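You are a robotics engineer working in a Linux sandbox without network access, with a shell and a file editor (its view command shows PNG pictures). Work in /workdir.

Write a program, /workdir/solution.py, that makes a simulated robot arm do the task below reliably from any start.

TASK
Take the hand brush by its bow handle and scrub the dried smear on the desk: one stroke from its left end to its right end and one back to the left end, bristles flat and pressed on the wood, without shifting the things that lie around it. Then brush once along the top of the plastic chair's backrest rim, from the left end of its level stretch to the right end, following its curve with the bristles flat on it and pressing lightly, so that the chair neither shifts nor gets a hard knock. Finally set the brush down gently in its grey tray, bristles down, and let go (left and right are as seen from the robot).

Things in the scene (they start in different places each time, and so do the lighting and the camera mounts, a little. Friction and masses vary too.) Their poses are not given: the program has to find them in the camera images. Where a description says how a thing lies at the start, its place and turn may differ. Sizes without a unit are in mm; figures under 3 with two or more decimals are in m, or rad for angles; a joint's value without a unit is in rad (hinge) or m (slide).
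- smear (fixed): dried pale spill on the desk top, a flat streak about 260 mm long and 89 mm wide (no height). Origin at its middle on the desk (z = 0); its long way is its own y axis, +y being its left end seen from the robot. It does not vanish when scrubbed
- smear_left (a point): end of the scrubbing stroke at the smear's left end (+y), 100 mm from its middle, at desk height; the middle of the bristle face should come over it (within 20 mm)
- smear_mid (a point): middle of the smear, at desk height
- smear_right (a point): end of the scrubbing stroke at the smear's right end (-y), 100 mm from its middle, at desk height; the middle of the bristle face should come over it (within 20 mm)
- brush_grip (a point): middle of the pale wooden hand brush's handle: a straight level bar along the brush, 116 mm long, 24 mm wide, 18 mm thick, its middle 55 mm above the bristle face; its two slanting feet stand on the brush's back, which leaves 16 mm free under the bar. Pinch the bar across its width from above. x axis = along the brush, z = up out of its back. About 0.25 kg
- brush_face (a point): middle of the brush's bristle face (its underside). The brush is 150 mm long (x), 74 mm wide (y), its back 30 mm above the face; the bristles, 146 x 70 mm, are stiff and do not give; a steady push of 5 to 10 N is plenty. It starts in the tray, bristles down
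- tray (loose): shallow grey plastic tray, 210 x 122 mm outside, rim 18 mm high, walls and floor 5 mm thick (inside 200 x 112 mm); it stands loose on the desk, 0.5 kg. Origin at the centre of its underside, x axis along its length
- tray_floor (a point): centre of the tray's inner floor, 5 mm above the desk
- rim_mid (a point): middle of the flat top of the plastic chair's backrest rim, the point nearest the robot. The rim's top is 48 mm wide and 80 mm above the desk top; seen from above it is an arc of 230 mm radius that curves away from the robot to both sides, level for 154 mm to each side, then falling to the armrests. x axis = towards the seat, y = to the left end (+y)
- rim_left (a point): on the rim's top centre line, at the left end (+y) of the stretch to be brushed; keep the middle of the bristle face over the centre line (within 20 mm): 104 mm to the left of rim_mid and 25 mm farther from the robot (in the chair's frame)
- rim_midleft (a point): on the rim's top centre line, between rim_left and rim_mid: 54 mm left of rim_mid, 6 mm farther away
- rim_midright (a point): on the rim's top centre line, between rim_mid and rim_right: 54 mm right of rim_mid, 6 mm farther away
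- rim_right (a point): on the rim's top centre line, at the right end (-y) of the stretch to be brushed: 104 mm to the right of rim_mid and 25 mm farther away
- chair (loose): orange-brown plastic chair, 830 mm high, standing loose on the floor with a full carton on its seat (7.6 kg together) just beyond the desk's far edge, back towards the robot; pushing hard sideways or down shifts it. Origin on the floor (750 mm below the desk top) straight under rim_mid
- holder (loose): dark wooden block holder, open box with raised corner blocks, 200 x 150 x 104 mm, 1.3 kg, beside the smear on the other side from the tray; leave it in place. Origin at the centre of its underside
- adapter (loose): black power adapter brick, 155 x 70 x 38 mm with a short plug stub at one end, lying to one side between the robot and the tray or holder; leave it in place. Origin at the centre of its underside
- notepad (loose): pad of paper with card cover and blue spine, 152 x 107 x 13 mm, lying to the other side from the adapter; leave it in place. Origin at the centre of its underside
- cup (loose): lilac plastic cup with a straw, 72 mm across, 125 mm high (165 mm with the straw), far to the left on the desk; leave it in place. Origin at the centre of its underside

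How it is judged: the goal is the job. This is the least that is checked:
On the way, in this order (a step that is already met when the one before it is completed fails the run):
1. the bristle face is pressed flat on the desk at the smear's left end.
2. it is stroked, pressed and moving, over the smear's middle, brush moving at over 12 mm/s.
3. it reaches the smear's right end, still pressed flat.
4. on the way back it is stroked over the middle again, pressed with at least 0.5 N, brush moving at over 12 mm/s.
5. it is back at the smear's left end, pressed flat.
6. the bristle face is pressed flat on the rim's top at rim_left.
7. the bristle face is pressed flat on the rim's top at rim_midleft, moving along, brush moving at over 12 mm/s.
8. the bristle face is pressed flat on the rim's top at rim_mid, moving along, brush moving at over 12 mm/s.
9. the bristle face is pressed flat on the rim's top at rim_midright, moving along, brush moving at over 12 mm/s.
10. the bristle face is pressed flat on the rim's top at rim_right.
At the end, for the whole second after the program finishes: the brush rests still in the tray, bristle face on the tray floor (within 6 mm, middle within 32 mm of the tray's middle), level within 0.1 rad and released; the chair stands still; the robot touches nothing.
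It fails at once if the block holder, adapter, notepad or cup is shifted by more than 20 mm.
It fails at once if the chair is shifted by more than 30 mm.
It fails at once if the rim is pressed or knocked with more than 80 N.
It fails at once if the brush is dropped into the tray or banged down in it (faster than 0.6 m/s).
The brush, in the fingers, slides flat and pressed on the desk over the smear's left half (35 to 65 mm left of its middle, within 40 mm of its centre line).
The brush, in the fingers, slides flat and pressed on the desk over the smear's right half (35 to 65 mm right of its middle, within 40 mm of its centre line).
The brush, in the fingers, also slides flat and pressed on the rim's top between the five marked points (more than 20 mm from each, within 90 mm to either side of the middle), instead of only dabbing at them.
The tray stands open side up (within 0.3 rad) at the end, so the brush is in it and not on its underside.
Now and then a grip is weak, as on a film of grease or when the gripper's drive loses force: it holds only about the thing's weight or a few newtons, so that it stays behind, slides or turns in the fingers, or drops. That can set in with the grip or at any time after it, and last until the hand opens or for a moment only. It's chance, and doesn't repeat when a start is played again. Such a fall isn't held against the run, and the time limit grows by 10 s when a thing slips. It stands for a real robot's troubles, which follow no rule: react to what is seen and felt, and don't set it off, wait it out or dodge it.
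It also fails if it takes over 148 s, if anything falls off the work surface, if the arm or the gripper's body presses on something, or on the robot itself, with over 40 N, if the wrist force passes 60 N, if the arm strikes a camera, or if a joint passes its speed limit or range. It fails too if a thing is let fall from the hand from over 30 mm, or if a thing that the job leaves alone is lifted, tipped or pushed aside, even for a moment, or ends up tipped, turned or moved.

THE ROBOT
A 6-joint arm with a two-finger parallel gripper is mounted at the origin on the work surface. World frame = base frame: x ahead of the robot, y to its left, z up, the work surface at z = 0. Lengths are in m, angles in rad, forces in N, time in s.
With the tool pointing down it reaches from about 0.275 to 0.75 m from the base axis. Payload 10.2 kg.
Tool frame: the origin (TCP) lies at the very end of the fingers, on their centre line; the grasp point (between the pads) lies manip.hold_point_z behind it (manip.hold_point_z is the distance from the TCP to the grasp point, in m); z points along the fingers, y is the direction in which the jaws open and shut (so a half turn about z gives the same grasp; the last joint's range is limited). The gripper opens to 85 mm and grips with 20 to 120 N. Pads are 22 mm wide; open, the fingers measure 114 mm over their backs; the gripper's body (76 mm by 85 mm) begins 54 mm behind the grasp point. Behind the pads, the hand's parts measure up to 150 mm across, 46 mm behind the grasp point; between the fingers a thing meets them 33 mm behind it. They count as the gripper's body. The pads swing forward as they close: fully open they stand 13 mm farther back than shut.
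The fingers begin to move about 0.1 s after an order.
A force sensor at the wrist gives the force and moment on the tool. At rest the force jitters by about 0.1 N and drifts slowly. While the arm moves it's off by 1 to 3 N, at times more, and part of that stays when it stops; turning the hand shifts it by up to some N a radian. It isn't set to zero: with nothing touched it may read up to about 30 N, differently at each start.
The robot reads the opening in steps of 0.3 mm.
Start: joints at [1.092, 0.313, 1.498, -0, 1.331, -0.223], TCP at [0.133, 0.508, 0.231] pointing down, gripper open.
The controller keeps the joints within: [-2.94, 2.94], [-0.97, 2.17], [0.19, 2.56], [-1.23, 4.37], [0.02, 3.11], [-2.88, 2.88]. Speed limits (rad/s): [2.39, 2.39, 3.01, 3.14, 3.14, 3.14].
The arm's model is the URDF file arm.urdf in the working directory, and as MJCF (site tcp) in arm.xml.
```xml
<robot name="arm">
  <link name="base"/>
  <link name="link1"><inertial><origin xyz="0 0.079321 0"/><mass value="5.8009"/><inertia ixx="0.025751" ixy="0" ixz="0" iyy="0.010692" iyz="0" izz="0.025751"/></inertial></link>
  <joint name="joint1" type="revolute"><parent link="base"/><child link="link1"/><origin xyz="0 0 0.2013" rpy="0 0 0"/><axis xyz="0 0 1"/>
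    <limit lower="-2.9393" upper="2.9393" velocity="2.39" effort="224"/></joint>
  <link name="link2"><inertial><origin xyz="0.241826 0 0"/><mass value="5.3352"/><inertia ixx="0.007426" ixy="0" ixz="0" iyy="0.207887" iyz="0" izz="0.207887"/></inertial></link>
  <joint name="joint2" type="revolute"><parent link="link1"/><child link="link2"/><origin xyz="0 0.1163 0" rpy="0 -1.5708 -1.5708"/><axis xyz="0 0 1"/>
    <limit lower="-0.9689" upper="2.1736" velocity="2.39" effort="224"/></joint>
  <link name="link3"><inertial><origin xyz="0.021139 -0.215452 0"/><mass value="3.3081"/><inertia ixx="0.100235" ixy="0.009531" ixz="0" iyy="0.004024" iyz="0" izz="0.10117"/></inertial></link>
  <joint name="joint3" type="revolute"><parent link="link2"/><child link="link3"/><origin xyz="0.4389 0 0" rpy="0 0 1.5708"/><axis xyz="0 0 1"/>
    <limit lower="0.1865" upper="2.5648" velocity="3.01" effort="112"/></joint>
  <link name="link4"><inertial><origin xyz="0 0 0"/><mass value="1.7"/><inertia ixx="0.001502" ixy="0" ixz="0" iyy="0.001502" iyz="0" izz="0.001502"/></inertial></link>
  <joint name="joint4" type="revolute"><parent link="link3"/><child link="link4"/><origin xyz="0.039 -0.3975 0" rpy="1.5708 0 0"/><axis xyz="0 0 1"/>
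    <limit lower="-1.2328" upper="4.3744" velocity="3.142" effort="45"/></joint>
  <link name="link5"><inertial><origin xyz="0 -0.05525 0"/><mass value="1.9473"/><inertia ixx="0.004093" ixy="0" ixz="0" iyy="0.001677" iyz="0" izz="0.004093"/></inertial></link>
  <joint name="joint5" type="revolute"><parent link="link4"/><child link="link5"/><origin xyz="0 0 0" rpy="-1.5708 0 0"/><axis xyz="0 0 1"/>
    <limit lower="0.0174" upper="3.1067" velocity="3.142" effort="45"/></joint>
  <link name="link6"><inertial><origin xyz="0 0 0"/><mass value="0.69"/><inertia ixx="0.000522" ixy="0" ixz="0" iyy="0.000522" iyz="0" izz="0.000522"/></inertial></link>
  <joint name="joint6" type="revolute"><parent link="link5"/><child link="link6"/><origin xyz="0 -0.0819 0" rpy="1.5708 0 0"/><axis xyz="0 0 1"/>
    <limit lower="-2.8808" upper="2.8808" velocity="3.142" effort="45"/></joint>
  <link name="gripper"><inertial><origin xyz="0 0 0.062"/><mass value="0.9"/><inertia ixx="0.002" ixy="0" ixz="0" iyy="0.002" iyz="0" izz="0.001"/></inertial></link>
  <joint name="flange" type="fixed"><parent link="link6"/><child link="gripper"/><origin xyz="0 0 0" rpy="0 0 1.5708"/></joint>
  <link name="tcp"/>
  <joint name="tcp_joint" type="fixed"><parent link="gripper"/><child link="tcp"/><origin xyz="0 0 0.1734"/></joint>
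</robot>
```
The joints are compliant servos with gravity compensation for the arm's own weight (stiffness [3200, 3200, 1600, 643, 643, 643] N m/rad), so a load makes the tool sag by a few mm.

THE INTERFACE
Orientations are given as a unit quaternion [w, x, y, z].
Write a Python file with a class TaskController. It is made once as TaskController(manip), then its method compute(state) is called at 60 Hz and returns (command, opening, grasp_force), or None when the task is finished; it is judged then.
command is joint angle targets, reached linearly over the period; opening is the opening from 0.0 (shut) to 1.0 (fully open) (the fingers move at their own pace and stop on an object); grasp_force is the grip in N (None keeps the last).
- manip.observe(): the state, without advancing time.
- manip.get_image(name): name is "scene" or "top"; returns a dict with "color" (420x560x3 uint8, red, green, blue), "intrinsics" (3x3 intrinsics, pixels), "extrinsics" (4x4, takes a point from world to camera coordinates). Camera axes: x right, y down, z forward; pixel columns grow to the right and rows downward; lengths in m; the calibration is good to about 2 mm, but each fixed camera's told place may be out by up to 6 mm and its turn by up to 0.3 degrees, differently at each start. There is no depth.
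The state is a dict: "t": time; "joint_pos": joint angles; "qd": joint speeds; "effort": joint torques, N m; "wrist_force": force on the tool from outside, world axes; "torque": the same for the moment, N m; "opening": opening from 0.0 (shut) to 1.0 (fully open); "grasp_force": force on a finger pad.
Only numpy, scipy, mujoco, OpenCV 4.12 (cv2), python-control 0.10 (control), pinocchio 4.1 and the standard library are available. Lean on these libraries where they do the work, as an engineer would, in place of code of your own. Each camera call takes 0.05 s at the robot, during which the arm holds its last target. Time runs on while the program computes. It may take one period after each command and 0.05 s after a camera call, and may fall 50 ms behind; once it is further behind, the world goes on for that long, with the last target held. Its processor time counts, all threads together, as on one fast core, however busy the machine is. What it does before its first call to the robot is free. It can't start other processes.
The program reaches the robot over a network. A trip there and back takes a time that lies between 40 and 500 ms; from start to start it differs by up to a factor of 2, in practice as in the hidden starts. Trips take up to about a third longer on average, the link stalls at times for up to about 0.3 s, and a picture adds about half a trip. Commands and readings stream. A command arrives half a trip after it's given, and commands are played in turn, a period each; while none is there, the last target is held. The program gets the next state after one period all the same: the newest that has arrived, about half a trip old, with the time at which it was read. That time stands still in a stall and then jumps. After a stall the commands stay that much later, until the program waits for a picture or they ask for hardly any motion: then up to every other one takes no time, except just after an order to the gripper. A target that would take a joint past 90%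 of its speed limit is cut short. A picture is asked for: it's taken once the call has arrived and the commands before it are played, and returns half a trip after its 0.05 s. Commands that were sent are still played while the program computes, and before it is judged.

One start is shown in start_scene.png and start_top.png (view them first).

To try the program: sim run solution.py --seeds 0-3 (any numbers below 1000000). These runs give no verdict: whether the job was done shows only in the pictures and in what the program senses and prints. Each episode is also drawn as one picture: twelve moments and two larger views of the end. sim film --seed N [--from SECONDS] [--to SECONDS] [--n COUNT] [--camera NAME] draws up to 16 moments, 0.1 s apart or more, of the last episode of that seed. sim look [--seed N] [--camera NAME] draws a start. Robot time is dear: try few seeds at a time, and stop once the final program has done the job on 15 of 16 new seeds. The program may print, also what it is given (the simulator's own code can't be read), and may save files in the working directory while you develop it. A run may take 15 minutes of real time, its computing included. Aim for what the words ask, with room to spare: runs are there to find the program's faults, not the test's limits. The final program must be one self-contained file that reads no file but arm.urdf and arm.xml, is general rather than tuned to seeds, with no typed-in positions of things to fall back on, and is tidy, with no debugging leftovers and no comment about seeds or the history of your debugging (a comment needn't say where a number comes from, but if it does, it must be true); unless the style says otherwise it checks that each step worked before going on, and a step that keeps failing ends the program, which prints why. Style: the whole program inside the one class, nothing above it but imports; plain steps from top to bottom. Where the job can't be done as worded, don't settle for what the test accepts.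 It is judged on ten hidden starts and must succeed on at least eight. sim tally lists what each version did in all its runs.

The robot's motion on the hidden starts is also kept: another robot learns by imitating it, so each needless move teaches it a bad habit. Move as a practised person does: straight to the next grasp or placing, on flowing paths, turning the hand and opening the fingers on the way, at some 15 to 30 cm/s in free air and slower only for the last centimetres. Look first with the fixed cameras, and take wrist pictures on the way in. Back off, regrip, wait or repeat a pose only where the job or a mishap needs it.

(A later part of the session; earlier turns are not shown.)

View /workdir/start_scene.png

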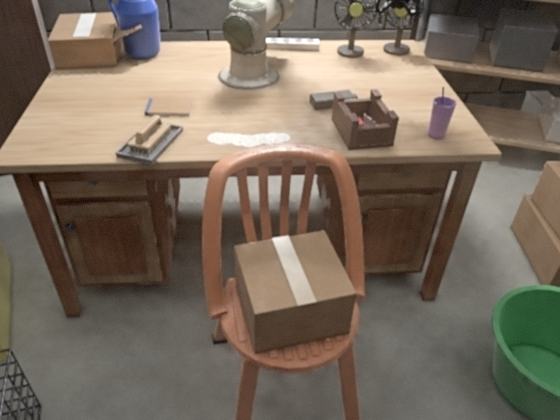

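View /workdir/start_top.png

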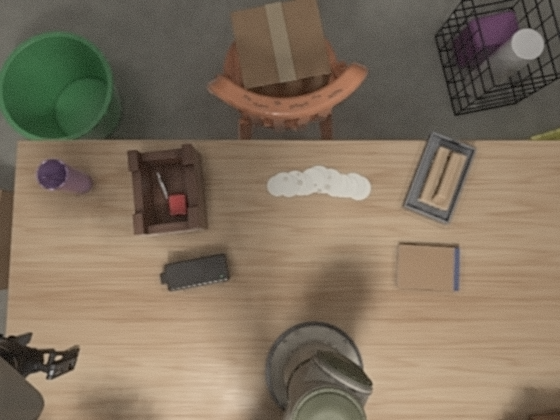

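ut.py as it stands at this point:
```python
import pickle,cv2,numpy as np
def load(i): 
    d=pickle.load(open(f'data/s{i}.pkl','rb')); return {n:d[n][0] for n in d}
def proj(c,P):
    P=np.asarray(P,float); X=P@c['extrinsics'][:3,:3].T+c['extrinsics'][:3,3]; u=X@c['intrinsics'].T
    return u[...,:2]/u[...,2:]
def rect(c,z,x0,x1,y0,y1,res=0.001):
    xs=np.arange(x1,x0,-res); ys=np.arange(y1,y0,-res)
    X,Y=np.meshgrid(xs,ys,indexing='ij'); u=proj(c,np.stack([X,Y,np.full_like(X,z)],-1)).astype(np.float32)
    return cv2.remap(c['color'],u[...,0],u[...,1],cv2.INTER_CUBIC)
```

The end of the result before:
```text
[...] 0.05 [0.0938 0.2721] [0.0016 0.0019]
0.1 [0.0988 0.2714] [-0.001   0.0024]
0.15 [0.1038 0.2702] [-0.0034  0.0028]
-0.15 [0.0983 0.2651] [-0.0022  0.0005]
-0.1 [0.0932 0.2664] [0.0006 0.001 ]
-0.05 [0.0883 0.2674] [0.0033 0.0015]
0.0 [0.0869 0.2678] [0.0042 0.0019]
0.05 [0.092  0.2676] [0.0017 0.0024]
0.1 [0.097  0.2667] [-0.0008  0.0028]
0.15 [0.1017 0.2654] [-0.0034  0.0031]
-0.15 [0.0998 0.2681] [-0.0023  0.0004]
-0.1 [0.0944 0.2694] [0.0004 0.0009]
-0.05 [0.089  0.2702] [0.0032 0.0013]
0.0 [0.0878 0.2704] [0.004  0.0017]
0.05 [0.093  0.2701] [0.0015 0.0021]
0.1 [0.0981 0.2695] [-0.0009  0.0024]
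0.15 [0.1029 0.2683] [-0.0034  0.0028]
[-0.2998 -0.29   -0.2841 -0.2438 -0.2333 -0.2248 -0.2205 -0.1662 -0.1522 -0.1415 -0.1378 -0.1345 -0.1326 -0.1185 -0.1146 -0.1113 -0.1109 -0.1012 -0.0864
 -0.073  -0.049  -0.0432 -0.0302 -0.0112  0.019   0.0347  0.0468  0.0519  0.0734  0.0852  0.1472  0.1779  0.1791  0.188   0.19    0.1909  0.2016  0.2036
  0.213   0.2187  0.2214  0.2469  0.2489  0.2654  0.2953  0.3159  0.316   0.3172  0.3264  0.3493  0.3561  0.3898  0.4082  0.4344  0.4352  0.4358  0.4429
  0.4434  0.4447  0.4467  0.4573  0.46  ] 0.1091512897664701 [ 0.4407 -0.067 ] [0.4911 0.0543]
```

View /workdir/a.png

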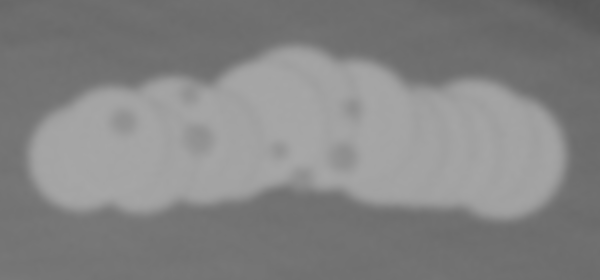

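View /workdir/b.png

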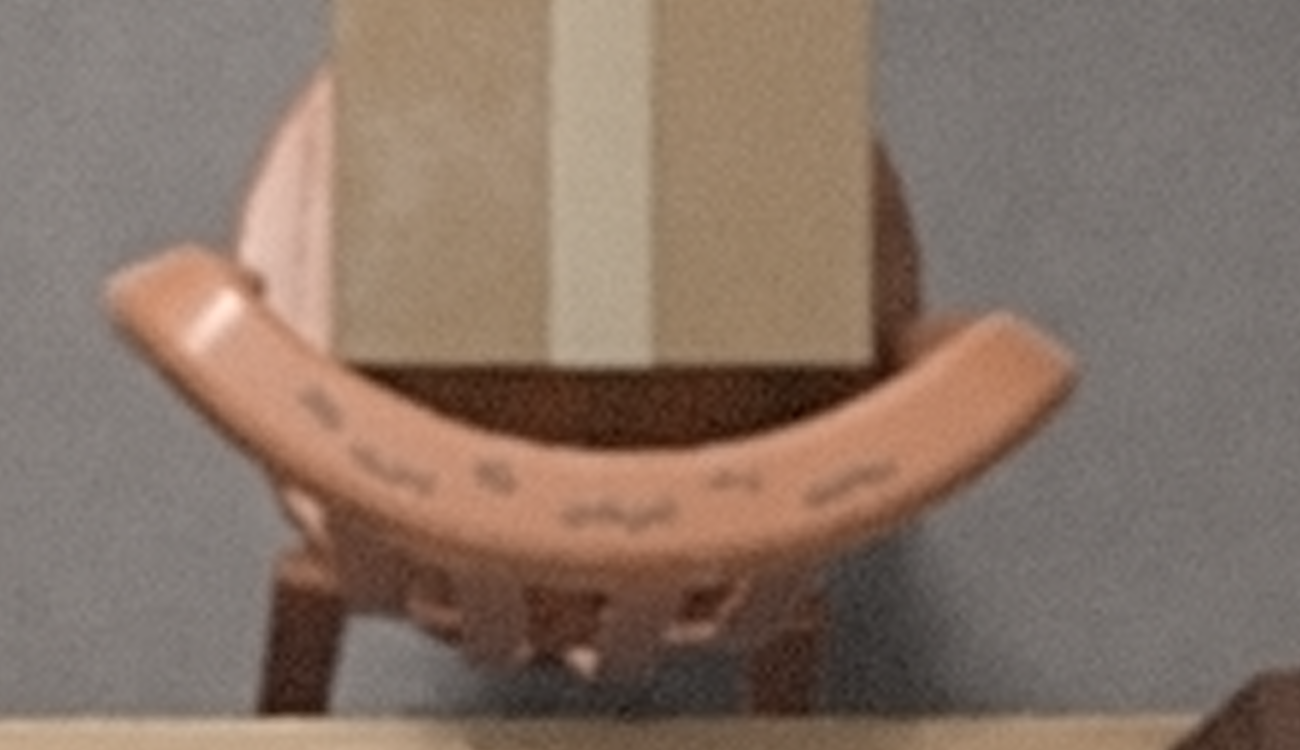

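```bash
cd /workdir; cat > vis.py <<'E'
import cv2
import numpy as np
from scipy import ndimage, optimize
class V:
    RIM_Z=0.08; RIM_RADIUS=0.23
    TRAY=(0.105,0.061,0.018)
    @staticmethod
    def place(pose, points):
        c, s = np.cos(pose[2]), np.sin(pose[2])
        out = np.array(points, float)
        out[..., :2] = out[..., :2] @ [[c, s], [-s, c]] + pose[:2]
        return out

    @staticmethod
    def project(camera, points):
        pixels = points @ camera[:, :3].T + camera[:, 3]
        return pixels[..., :2] / pixels[..., 2:]

    def sample(self, camera, image, points):
        pixels = self.project(camera, points)
        return ndimage.map_coordinates(image, [pixels[..., 1], pixels[..., 0]], order=1)

    @staticmethod
    def grid(xs, ys, z):
        return np.stack(np.broadcast_arrays(xs[:, None], ys[None, :], z), -1)

    @staticmethod
    def climb(score, start, steps):
        start = np.asarray(start, float)
        best = optimize.minimize(lambda p: -score(p), start, method="Nelder-Mead", options={
            "initial_simplex": np.vstack([start, start + np.diag(steps)]), "xatol": 3e-4, "fatol": 1e-3})
        return best.x, -best.fun

    def search(self, camera, model, area, yaws, cell=0.004):
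        xs, ys = np.arange(area[0], area[1], cell), np.arange(area[2], area[3], cell)
        reach = int(max(np.hypot(p[:, 0], p[:, 1]).max() for _, p, _ in model) / cell) + 2
        pad = cell * np.arange(1, reach + 1)
        wide = [np.r_[v[0] - pad[::-1], v, v[-1] + pad] for v in (xs, ys)]
        maps = [self.sample(camera, image, self.grid(*wide, p[0, 2])).astype(np.float32) for image, p, _ in model]
        best = (-np.inf, None)
        for yaw in yaws:
            total = 0
            for flat, (_, points, weights) in zip(maps, model):
                kernel = np.zeros((2 * reach + 1,) * 2, np.float32)
                cells = np.rint(self.place([0, 0, yaw], points)[:, :2] / cell).astype(int) + reach
                np.add.at(kernel, tuple(cells.T), weights)
                total = total + cv2.matchTemplate(flat, kernel, cv2.TM_CCORR)
            i, j = np.unravel_index(total.argmax(), total.shape)
            if total[i, j] > best[0]:
                best = (total[i, j], [xs[i], ys[j], yaw])
        return self.climb(lambda pose: sum(w @ self.sample(camera, image, self.place(pose, p)) for image, p, w in model), best[1], [cell, cell, 0.04])

    @staticmethod
    def contrast(image, inside, outside):
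        return [(image, np.vstack([inside, outside]), np.r_[np.full(len(inside), .5 / len(inside)), np.full(len(outside), -.5 / len(outside))])]

    @staticmethod
    def outline(corners, count=1):
        k = np.linspace(0, 1, count, endpoint=False)[:, None, None]
        return (corners + k * (np.roll(corners, -1, 0) - corners)).reshape(-1, corners.shape[1])

    @staticmethod
    def box(a, b, z):
        return np.array([[a, b, z], [-a, b, z], [-a, -b, z], [a, -b, z]])

    def arc(self, angles, offset=0.0):
        r = self.RIM_RADIUS + offset
        return np.stack(np.broadcast_arrays(self.RIM_RADIUS - r * np.cos(angles), r * np.sin(angles), self.RIM_Z), -1).reshape(-1,3)

    def fit_silhouette(self, camera, image, corners, pose):
        def score(p):
            hull = cv2.convexHull(self.project(camera, self.place(p, corners)).astype(np.float32))[:, 0]
            edges = np.roll(hull, -1, 0) - hull
            k = np.linspace(0.03, 0.97, 16)[:, None, None]
            length = np.linalg.norm(edges, axis=1)
            out = 1.5 * edges[:, ::-1] * [1, -1] / length[:, None]
            inner, outer = (ndimage.map_coordinates(image, (hull + k * edges + s * out).T[::-1], order=1) for s in (-1, 1))
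            return 0.5 * (inner - outer).mean(1) @ length / length.sum()
        return self.climb(score, pose, [0.004, 0.004, 0.05])

    def survey(self, shot, ring=True):
        camera = shot["intrinsics"] @ shot["extrinsics"][:3]
        rgb = cv2.GaussianBlur(shot["color"].astype(np.float32), (0, 0), 0.8)
        light = rgb.sum(2) + 1
        a = np.linspace(-1.0, 2.0, 60)
        circle = np.c_[np.cos(a), np.sin(a), 0 * a]
        base, s0 = self.search(camera, self.contrast(np.log(light), np.vstack([0.110*circle,0.125*circle]), 0.1175 * circle), (-.016,.016,-.016,.016) if ring else (-.05,.05,-.05,.05), [0], 0.002)
        camera[:, 3] += camera[:, :2] @ base[:2]
        warm = (rgb[..., 0] - rgb[..., 2]) / light
        wood = np.median(self.sample(camera, warm, self.grid(np.linspace(.15, .55, 30), np.linspace(-.5, .5, 60), 0.)))
        grey = np.clip((0.6 - warm / wood) / 0.35, -1, 1)
        a, b, h = self.TRAY
        tray, s1 = self.search(camera, self.contrast(grey, self.outline(self.box(a - .007, b - .007, .012), 20), self.outline(self.box(a + .012, b + .012, .012), 20)), (.2, .65, -.65, .65), np.arange(0, np.pi, np.pi/24), .005)
        shell = np.vstack([self.box(a, b, 0), self.box(a, b, h)])
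        tray, s2 = self.fit_silhouette(camera, grey, shell, tray)
        body = np.vstack([self.box(.075, .037, .018), self.box(.075, .037, .035), self.box(.058, .012, .069)])
        brush, s3 = max((self.fit_silhouette(camera, -grey, body, np.r_[self.place(tray, [dx, 0]), tray[2]]) for dx in (-.012, 0, .012)), key=lambda f: f[1])
        cover = cv2.convexHull(self.project(camera, self.place(tray, shell * [1.04, 1.06, 1])).astype(np.int32))
        pale = cv2.fillConvexPoly(grey.copy(), cover, 0)
        cells = self.grid(np.arange(-.06, .061, .004), np.arange(-.16, .161, .004), 0.).reshape(-1, 3)
        d = np.hypot(cells[:, 0], np.maximum(abs(cells[:, 1]) - .1, 0))
        smear, s4 = self.search(camera, self.contrast(pale, cells[d < .034], cells[(d > .034) & (d < .06)]), (.25, .6, -.3, .3), np.arange(-.8, .81, .1), .005)
        red = rgb[..., 0]
        orange = np.clip(((red - rgb[..., 1]) / light / wood - 0.5) / 0.25, -1, 1)
        scuffs = np.clip(cv2.morphologyEx(np.log(red+1), cv2.MORPH_BLACKHAT, np.ones((7, 7))) / 0.25, 0, 1)
        band = self.arc(np.linspace(-.8, .8, 41)[:, None], np.array([-.015, 0, .015]))
        around = np.vstack([self.arc(s * np.linspace(.6, .95, 15), .036) for s in (1, -1)] + [self.arc(s * 1.0, np.linspace(-.01, .03, 8)) for s in (1, -1)])
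        marks = np.array(self.MARKS)
        m = self.arc(marks[:, :1] + np.linspace(-.03, .03, 5), marks[:, 1:])
        clean = np.vstack([self.arc(marks[:, :1] + np.linspace(-.03, .03, 5), marks[:, 1:] + o) for o in (-.01,.01)]+[self.arc((marks[1:, 0] + marks[:-1, 0]) / 2, 0)])
        rim, s5 = self.search(camera, self.contrast(orange, band, around) + self.contrast(2*scuffs, m, clean), (.55, .8, -.25, .25), np.arange(-.5, .51, .04), .003)
        return dict(camera=camera, tray=tray, brush=brush, smear=smear, rim=rim, base=base, s=np.array([s0,s1,s2,s3,s4,s5]), shell=shell, body=body, m=m)
    MARKS=[]
E
cat > tv.py <<'E'
from ut import *; from vis import V; import time
np.set_printoptions(precision=3,suppress=True,linewidth=200)
v=V()
px=np.array([(320,405),(392,472),(494,476),(620,514),(735,477),(850,480)],float)
W=lambda p:np.c_[.85-.0004*p[:,1],.25-.0004*p[:,0]]
mid=W(np.array([[590,508.]]))[0];yaw=-.0757
Q=(W(px)-mid)@np.array([[np.cos(yaw),-np.sin(yaw)],[np.sin(yaw),np.cos(yaw)]])
V.MARKS=np.c_[np.arctan2(Q[:,1],.23-Q[:,0]),np.hypot(Q[:,1],.23-Q[:,0])-.23];print(V.MARKS)
S=[load(i)['top'] for i in range(14)];N=np.load('nom.npy')
L=[dict(color=cv2.imread(f'pics/look_{i}.png')[:,:,::-1].copy(),intrinsics=S[0]['intrinsics'],extrinsics=N) for i in range(2,50)]
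I=[];A=[];B=[]
for k,c in enumerate(S+L):
    t=time.process_time();r=v.survey(c,k<14);t=time.process_time()-t
    rel=v.place([0,0,-r['tray'][2]],r['brush'][:2]-r['tray'][:2])
    print(k,round(t,2),r['s'],r['tray'],rel,round(r['brush'][2]-r['tray'][2],2),r['smear'],r['rim'])
    im=cv2.resize(c['color'],None,fx=2,fy=2,interpolation=cv2.INTER_CUBIC);cam=r['camera']
    def dr(pose,P,col,cl=True): cv2.polylines(im,[np.rint((v.project(cam,v.place(pose,P))*2+.5)*8).astype(np.int32)],cl,col,1,cv2.LINE_AA,3)
    dr(r['tray'],r['shell'][4:],(0,255,0));dr(r['brush'],r['body'][4:8],(255,0,0));dr(r['brush'],r['body'][8:],(0,0,255))
    dr(r['smear'],np.array([[0,.1,0],[0,-.1,0]]),(255,0,0));dr(r['rim'],v.arc(np.linspace(-.47,.47,9)),(0,0,255),False)
    I.append(im[100:520,200:])
    G=v.place(r['rim'],v.grid(np.arange(.15,-.06,-.0005),np.arange(.25,-.25,-.0005),.08))
    A.append(np.dstack([v.sample(cam,c['color'][...,j].astype(float),G) for j in range(3)]))
    if k<14:
        s=load(k)['scene'];B.append(np.dstack([v.sample(s['intrinsics']@s['extrinsics'][:3],s['color'][...,j].astype(float),G) for j in range(3)]))
cv2.imwrite('a.png',np.vstack([np.hstack([I[i] for i in r]) for r in ((0,2),(3,5),(7,11),(23,58))])[:,:,::-1])
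o=[]
for a in (np.mean(A,0),np.mean(B,0)):
    a=a.astype(np.uint8)
    for off in (-.024,0,.024):
        P=v.arc(np.linspace(-.73,.73,30),off);cv2.polylines(a,[np.c_[(.25-P[:,1])/.0005,(.15-P[:,0])/.0005].astype(np.int32)],False,(0,0,255))
    for x in (100,500,900):a[:,x]=255
    o.append(a)
cv2.imwrite('b.png',np.vstack(o)[:,:,::-1])
E
python tv.py
```

View /workdir/a.png

View /workdir/b.png

```text
[[ 0.512 -0.004]
 [ 0.347  0.006]
 [ 0.176 -0.006]
 [-0.052  0.002]
 [-0.261 -0.009]
 [-0.454  0.005]]
0 0.24 [0.393 0.796 0.575 0.514 0.801 1.373] [ 0.487 -0.377  2.564] [-0.008 -0.005] 0.04 [0.458 0.021 0.348] [ 0.645 -0.033 -0.128]
1 0.24 [0.332 0.946 0.599 0.52  0.793 1.219] [0.452 0.297 0.513] [ 0.007 -0.007] -0.02 [ 0.476 -0.022 -0.234] [ 0.638 -0.037  0.059]
2 0.24 [0.435 0.798 0.477 0.402 0.783 1.512] [ 0.392 -0.471  2.698] [0.005 0.004] 0.01 [ 0.477 -0.013  0.433] [ 0.649 -0.02  -0.033]
3 0.22 [0.3   0.939 0.659 0.508 0.789 1.588] [0.38  0.433 1.269] [-0.011  0.002] -0.03 [ 0.474  0.023 -0.111] [ 0.647  0.025 -0.145]
4 0.22 [0.28  0.714 0.438 0.624 0.793 1.333] [ 0.504 -0.357  2.647] [ 0.003 -0.009] -0.02 [0.477 0.049 0.433] [ 0.65  -0.046  0.062]
5 0.21 [0.421 0.806 0.631 0.461 0.79  1.473] [0.362 0.396 2.724] [-0.012  0.005] -0.01 [ 0.484  0.039 -0.034] [0.641 0.019 0.031]
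6 0.21 [0.229 0.737 0.434 0.356 0.746 1.501] [ 0.411 -0.341  1.661] [-0.001 -0.001] -0.07 [ 0.484  0.035 -0.3  ] [0.636 0.049 0.053]
7 0.21 [0.406 0.897 0.63  0.517 0.795 1.519] [0.374 0.319 2.076] [-0.002  0.004] -0.02 [ 0.468 -0.     0.459] [ 0.647  0.016 -0.075]
8 0.25 [0.426 0.854 0.633 0.422 0.779 1.326] [ 0.452 -0.381 -0.059] [-0.001 -0.001] -0.01 [ 0.461  0.031 -0.138] [0.647 0.015 0.122]
9 0.23 [0.476 0.678 0.516 0.461 0.8   1.483] [0.486 0.376 0.334] [-0.004 -0.007] -0.06 [ 0.48   0.05  -0.085] [ 0.648 -0.032 -0.053]
10 0.23 [0.316 0.694 0.448 0.563 0.791 1.394] [ 0.51  -0.377  2.731] [-0.004 -0.007] -0.0 [ 0.477  0.034 -0.225] [ 0.648 -0.053 -0.065]
11 0.23 [0.397 0.826 0.49  0.537 0.704 1.445] [ 0.441 -0.258  0.831] [ 0.006 -0.004] -0.0 [ 0.462 -0.034  0.221] [0.642 0.044 0.152]
12 0.24 [0.536 0.986 0.71  0.495 0.802 1.396] [0.375 0.365 2.382] [-0.006  0.009] -0.1 [ 0.462 -0.012  0.035] [ 0.652 -0.034  0.055]
13 0.24 [0.325 0.811 0.59  0.459 0.787 1.486] [0.437 0.437 2.8  ] [-0.011  0.011] -0.05 [0.469 0.032 0.071] [ 0.634  0.039 -0.067]
14 0.24 [0.249 0.643 0.425 0.448 0.751 1.181] [ 0.5   -0.363  2.589] [ 0.009 -0.009] 0.01 [0.48  0.001 0.443] [0.653 0.028 0.11 ]
15 0.22 [0.379 0.967 0.649 0.377 0.788 1.442] [0.367 0.374 1.644] [0.008 0.002] -0.01 [ 0.457  0.034 -0.05 ] [ 0.641  0.009 -0.023]
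16 0.24 [0.378 0.822 0.561 0.518 0.772 1.332] [ 0.345 -0.441  0.994] [0.01  0.013] 0.06 [0.478 0.04  0.39 ] [0.642 0.006 0.116]
17 0.23 [0.341 0.7   0.428 0.433 0.765 1.504] [0.488 0.348 0.45 ] [ 0.    -0.005] 0.01 [ 0.484 -0.013 -0.122] [ 0.63   0.069 -0.063]
18 0.21 [0.337 0.59  0.501 0.478 0.786 1.522] [ 0.498 -0.363  2.669] [-0.001 -0.002] 0.02 [ 0.484 -0.047 -0.073] [ 0.645  0.025 -0.003]
19 0.21 [0.376 0.922 0.541 0.586 0.787 1.524] [ 0.434 -0.293  1.044] [0.004 0.006] -0.03 [ 0.458 -0.008  0.048] [0.633 0.029 0.104]
20 0.22 [0.391 0.572 0.487 0.562 0.796 1.547] [ 0.508  0.335 -0.053] [-0.009 -0.005] 0.06 [ 0.462 -0.031  0.217] [ 0.644 -0.011 -0.146]
21 0.22 [0.246 0.691 0.391 0.489 0.798 1.372] [ 0.476 -0.362  0.263] [0.004 0.002] -0.05 [ 0.453  0.015 -0.135] [ 0.629 -0.066 -0.075]
22 0.22 [0.372 0.688 0.478 0.527 0.787 1.441] [ 0.507 -0.342  2.982] [ 0.002 -0.003] -0.02 [ 0.456  0.061 -0.043] [ 0.632  0.039 -0.106]
23 0.23 [0.315 0.791 0.575 0.466 0.679 1.441] [0.428 0.235 1.639] [0.012 0.001] 0.02 [0.469 0.03  0.438] [0.639 0.006 0.045]
24 0.22 [0.476 0.987 0.687 0.554 0.778 1.474] [0.418 0.466 0.977] [-0.001  0.002] -0.07 [ 0.475 -0.013 -0.008] [0.649 0.015 0.09 ]
25 0.23 [0.431 0.833 0.525 0.553 0.794 1.439] [ 0.44  -0.305  1.474] [0.012 0.   ] -0.06 [ 0.463 -0.011 -0.101] [0.638 0.033 0.108]
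26 0.23 [0.311 0.833 0.595 0.412 0.777 1.486] [ 0.4   -0.275  2.829] [0.001 0.008] 0.05 [ 0.483  0.064 -0.171] [ 0.656  0.084 -0.095]
27 0.23 [0.256 0.782 0.483 0.413 0.763 1.211] [ 0.407 -0.469  1.937] [ 0.003 -0.005] -0.03 [ 0.457 -0.024  0.325] [ 0.646 -0.032  0.097]
28 0.2 [0.341 0.903 0.628 0.459 0.801 1.547] [0.372 0.349 2.495] [-0.008  0.003] 0.0 [ 0.459 -0.024  0.316] [ 0.629  0.054 -0.004]
29 0.22 [0.369 0.621 0.432 0.372 0.786 1.494] [0.319 0.311 1.642] [-0.002  0.01 ] -0.02 [ 0.456 -0.002  0.178] [ 0.644  0.061 -0.068]
30 0.22 [0.241 0.705 0.49  0.316 0.726 1.224] [ 0.411 -0.396  1.404] [0.008 0.004] 0.05 [ 0.494 -0.049  0.437] [0.658 0.025 0.1  ]
31 0.22 [0.415 0.626 0.501 0.493 0.786 1.284] [ 0.508 -0.379  2.981] [ 0.003 -0.012] -0.08 [0.483 0.046 0.202] [0.64  0.004 0.129]
32 0.22 [0.405 0.939 0.635 0.536 0.796 1.364] [0.375 0.423 0.286] [ 0.005 -0.011] 0.02 [ 0.465 -0.011  0.043] [0.643 0.032 0.149]
33 0.22 [0.201 0.653 0.491 0.551 0.788 1.226] [ 0.518 -0.333  2.746] [-0.006 -0.001] -0.05 [ 0.477  0.017 -0.218] [ 0.638 -0.028  0.037]
34 0.22 [0.259 0.578 0.437 0.462 0.788 1.276] [ 0.513 -0.391  0.189] [0.003 0.   ] -0.02 [0.466 0.007 0.086] [ 0.64  -0.048 -0.104]
35 0.22 [0.292 0.599 0.4   0.414 0.758 1.491] [ 0.493 -0.374  0.114] [-0.012  0.004] 0.07 [0.472 0.038 0.251] [0.641 0.021 0.073]
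36 0.22 [0.288 0.558 0.436 0.303 0.741 1.065] [ 0.508 -0.383  2.806] [ 0.001 -0.   ] -0.01 [ 0.464  0.039 -0.133] [ 0.653 -0.058  0.06 ]
37 0.2 [0.332 0.906 0.656 0.532 0.789 1.517] [ 0.456  0.272 -0.008] [ 0.005 -0.004] 0.02 [0.463 0.028 0.406] [ 0.634  0.042 -0.069]
38 0.2 [0.484 0.788 0.556 0.533 0.792 1.229] [0.479 0.383 0.307] [-0.005  0.001] 0.03 [0.466 0.024 0.205] [ 0.668  0.028 -0.522]
39 0.19 [0.299 0.593 0.415 0.394 0.794 1.468] [ 0.496 -0.364  2.747] [0.01  0.001] -0.02 [ 0.477 -0.034 -0.145] [ 0.629  0.01  -0.087]
40 0.21 [0.45  0.963 0.738 0.589 0.785 1.457] [ 0.384 -0.335  2.339] [-0.002  0.006] -0.03 [ 0.469 -0.036 -0.244] [ 0.648 -0.004 -0.039]
41 0.21 [0.365 0.771 0.516 0.43  0.774 1.449] [ 0.507 -0.359  1.803] [0.014 0.001] 0.05 [0.47  0.038 0.147] [ 0.641 -0.01  -0.095]
42 0.21 [0.237 0.942 0.584 0.455 0.79  1.307] [0.403 0.386 1.824] [-0.004  0.005] 0.12 [ 0.471 -0.037  0.454] [ 0.665  0.074 -0.598]
43 0.22 [0.324 0.819 0.615 0.5   0.804 1.297] [0.499 0.36  0.442] [-0.003 -0.004] -0.05 [0.477 0.033 0.267] [ 0.64  -0.055 -0.073]
44 0.22 [0.33  0.608 0.509 0.49  0.791 1.527] [0.5   0.344 3.006] [0.009 0.007] 0.02 [0.466 0.035 0.016] [ 0.646  0.02  -0.147]
45 0.22 [0.278 0.805 0.52  0.561 0.796 1.491] [ 0.491 -0.332  2.747] [-0.003 -0.008] 0.03 [0.455 0.024 0.443] [ 0.626  0.009 -0.032]
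46 0.22 [0.332 0.615 0.513 0.477 0.784 1.556] [0.473 0.374 0.491] [-0.009  0.   ] -0.02 [0.476 0.025 0.293] [0.621 0.079 0.12 ]
47 0.21 [0.387 0.672 0.468 0.375 0.765 0.931] [ 0.53  -0.349  0.119] [-0.004  0.002] -0.03 [ 0.482 -0.021  0.315] [ 0.647 -0.033  0.116]
48 0.22 [0.516 0.907 0.602 0.468 0.773 1.28 ] [0.446 0.453 0.159] [-0.001  0.001] -0.07 [ 0.462  0.033 -0.112] [ 0.637 -0.049 -0.075]
49 0.2 [0.342 0.792 0.471 0.44  0.784 1.216] [ 0.483 -0.372  0.606] [0.002 0.002] -0.08 [ 0.485 -0.032  0.441] [ 0.648 -0.036  0.006]
50 0.2 [0.228 0.944 0.603 0.543 0.762 1.25 ] [ 0.385 -0.442  2.421] [ 0.008 -0.006] -0.03 [0.471 0.012 0.248] [0.639 0.027 0.16 ]
51 0.21 [0.406 0.692 0.448 0.569 0.79  1.326] [ 0.505 -0.362  0.17 ] [-0.003  0.011] 0.05 [ 0.468 -0.029  0.21 ] [0.629 0.077 0.097]
52 0.21 [0.289 0.641 0.418 0.351 0.739 1.456] [ 0.476 -0.34   0.517] [ 0.001 -0.002] 0.0 [ 0.463 -0.001 -0.116] [ 0.648  0.022 -0.032]
53 0.21 [0.319 0.897 0.519 0.427 0.754 1.445] [ 0.42  -0.461  2.231] [ 0.011 -0.002] -0.04 [ 0.486 -0.036  0.184] [ 0.653 -0.056 -0.135]
54 0.21 [0.328 0.664 0.46  0.457 0.786 1.344] [ 0.476 -0.352  2.794] [-0.007  0.005] -0.03 [ 0.462 -0.004 -0.292] [ 0.623 -0.058  0.052]
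55 0.21 [0.489 0.898 0.659 0.477 0.793 1.484] [0.371 0.374 2.85 ] [0.004 0.01 ] -0.06 [ 0.482  0.003 -0.154] [ 0.638  0.056 -0.037]
56 0.21 [0.423 0.671 0.501 0.421 0.786 1.15 ] [0.496 0.375 0.545] [-0.007 -0.006] -0.02 [0.477 0.018 0.317] [ 0.634 -0.055  0.079]
57 0.2 [0.313 0.721 0.546 0.351 0.787 1.384] [ 0.461 -0.442  0.057] [ 0.007 -0.002] -0.01 [0.483 0.026 0.191] [ 0.649 -0.006  0.047]
58 0.19 [0.121 0.692 0.439 0.376 0.731 1.392] [0.347 0.282 2.032] [ 0.004 -0.001] -0.03 [0.452 0.04  0.352] [0.623 0.034 0.107]
59 0.19 [0.298 0.772 0.583 0.48  0.789 1.395] [ 0.498 -0.367  2.814] [-0.005 -0.001] -0.04 [ 0.481 -0.046  0.187] [0.641 0.04  0.09 ]
60 0.2 [0.275 0.648 0.427 0.423 0.745 1.492] [ 0.499 -0.353  2.981] [ 0.012 -0.005] -0.06 [0.463 0.04  0.174] [ 0.634 -0.015  0.013]
61 0.2 [0.511 0.642 0.511 0.447 0.79  1.207] [0.48  0.352 0.072] [-0.012 -0.001] -0.01 [ 0.451 -0.041 -0.282] [ 0.622  0.035 -0.349]
```

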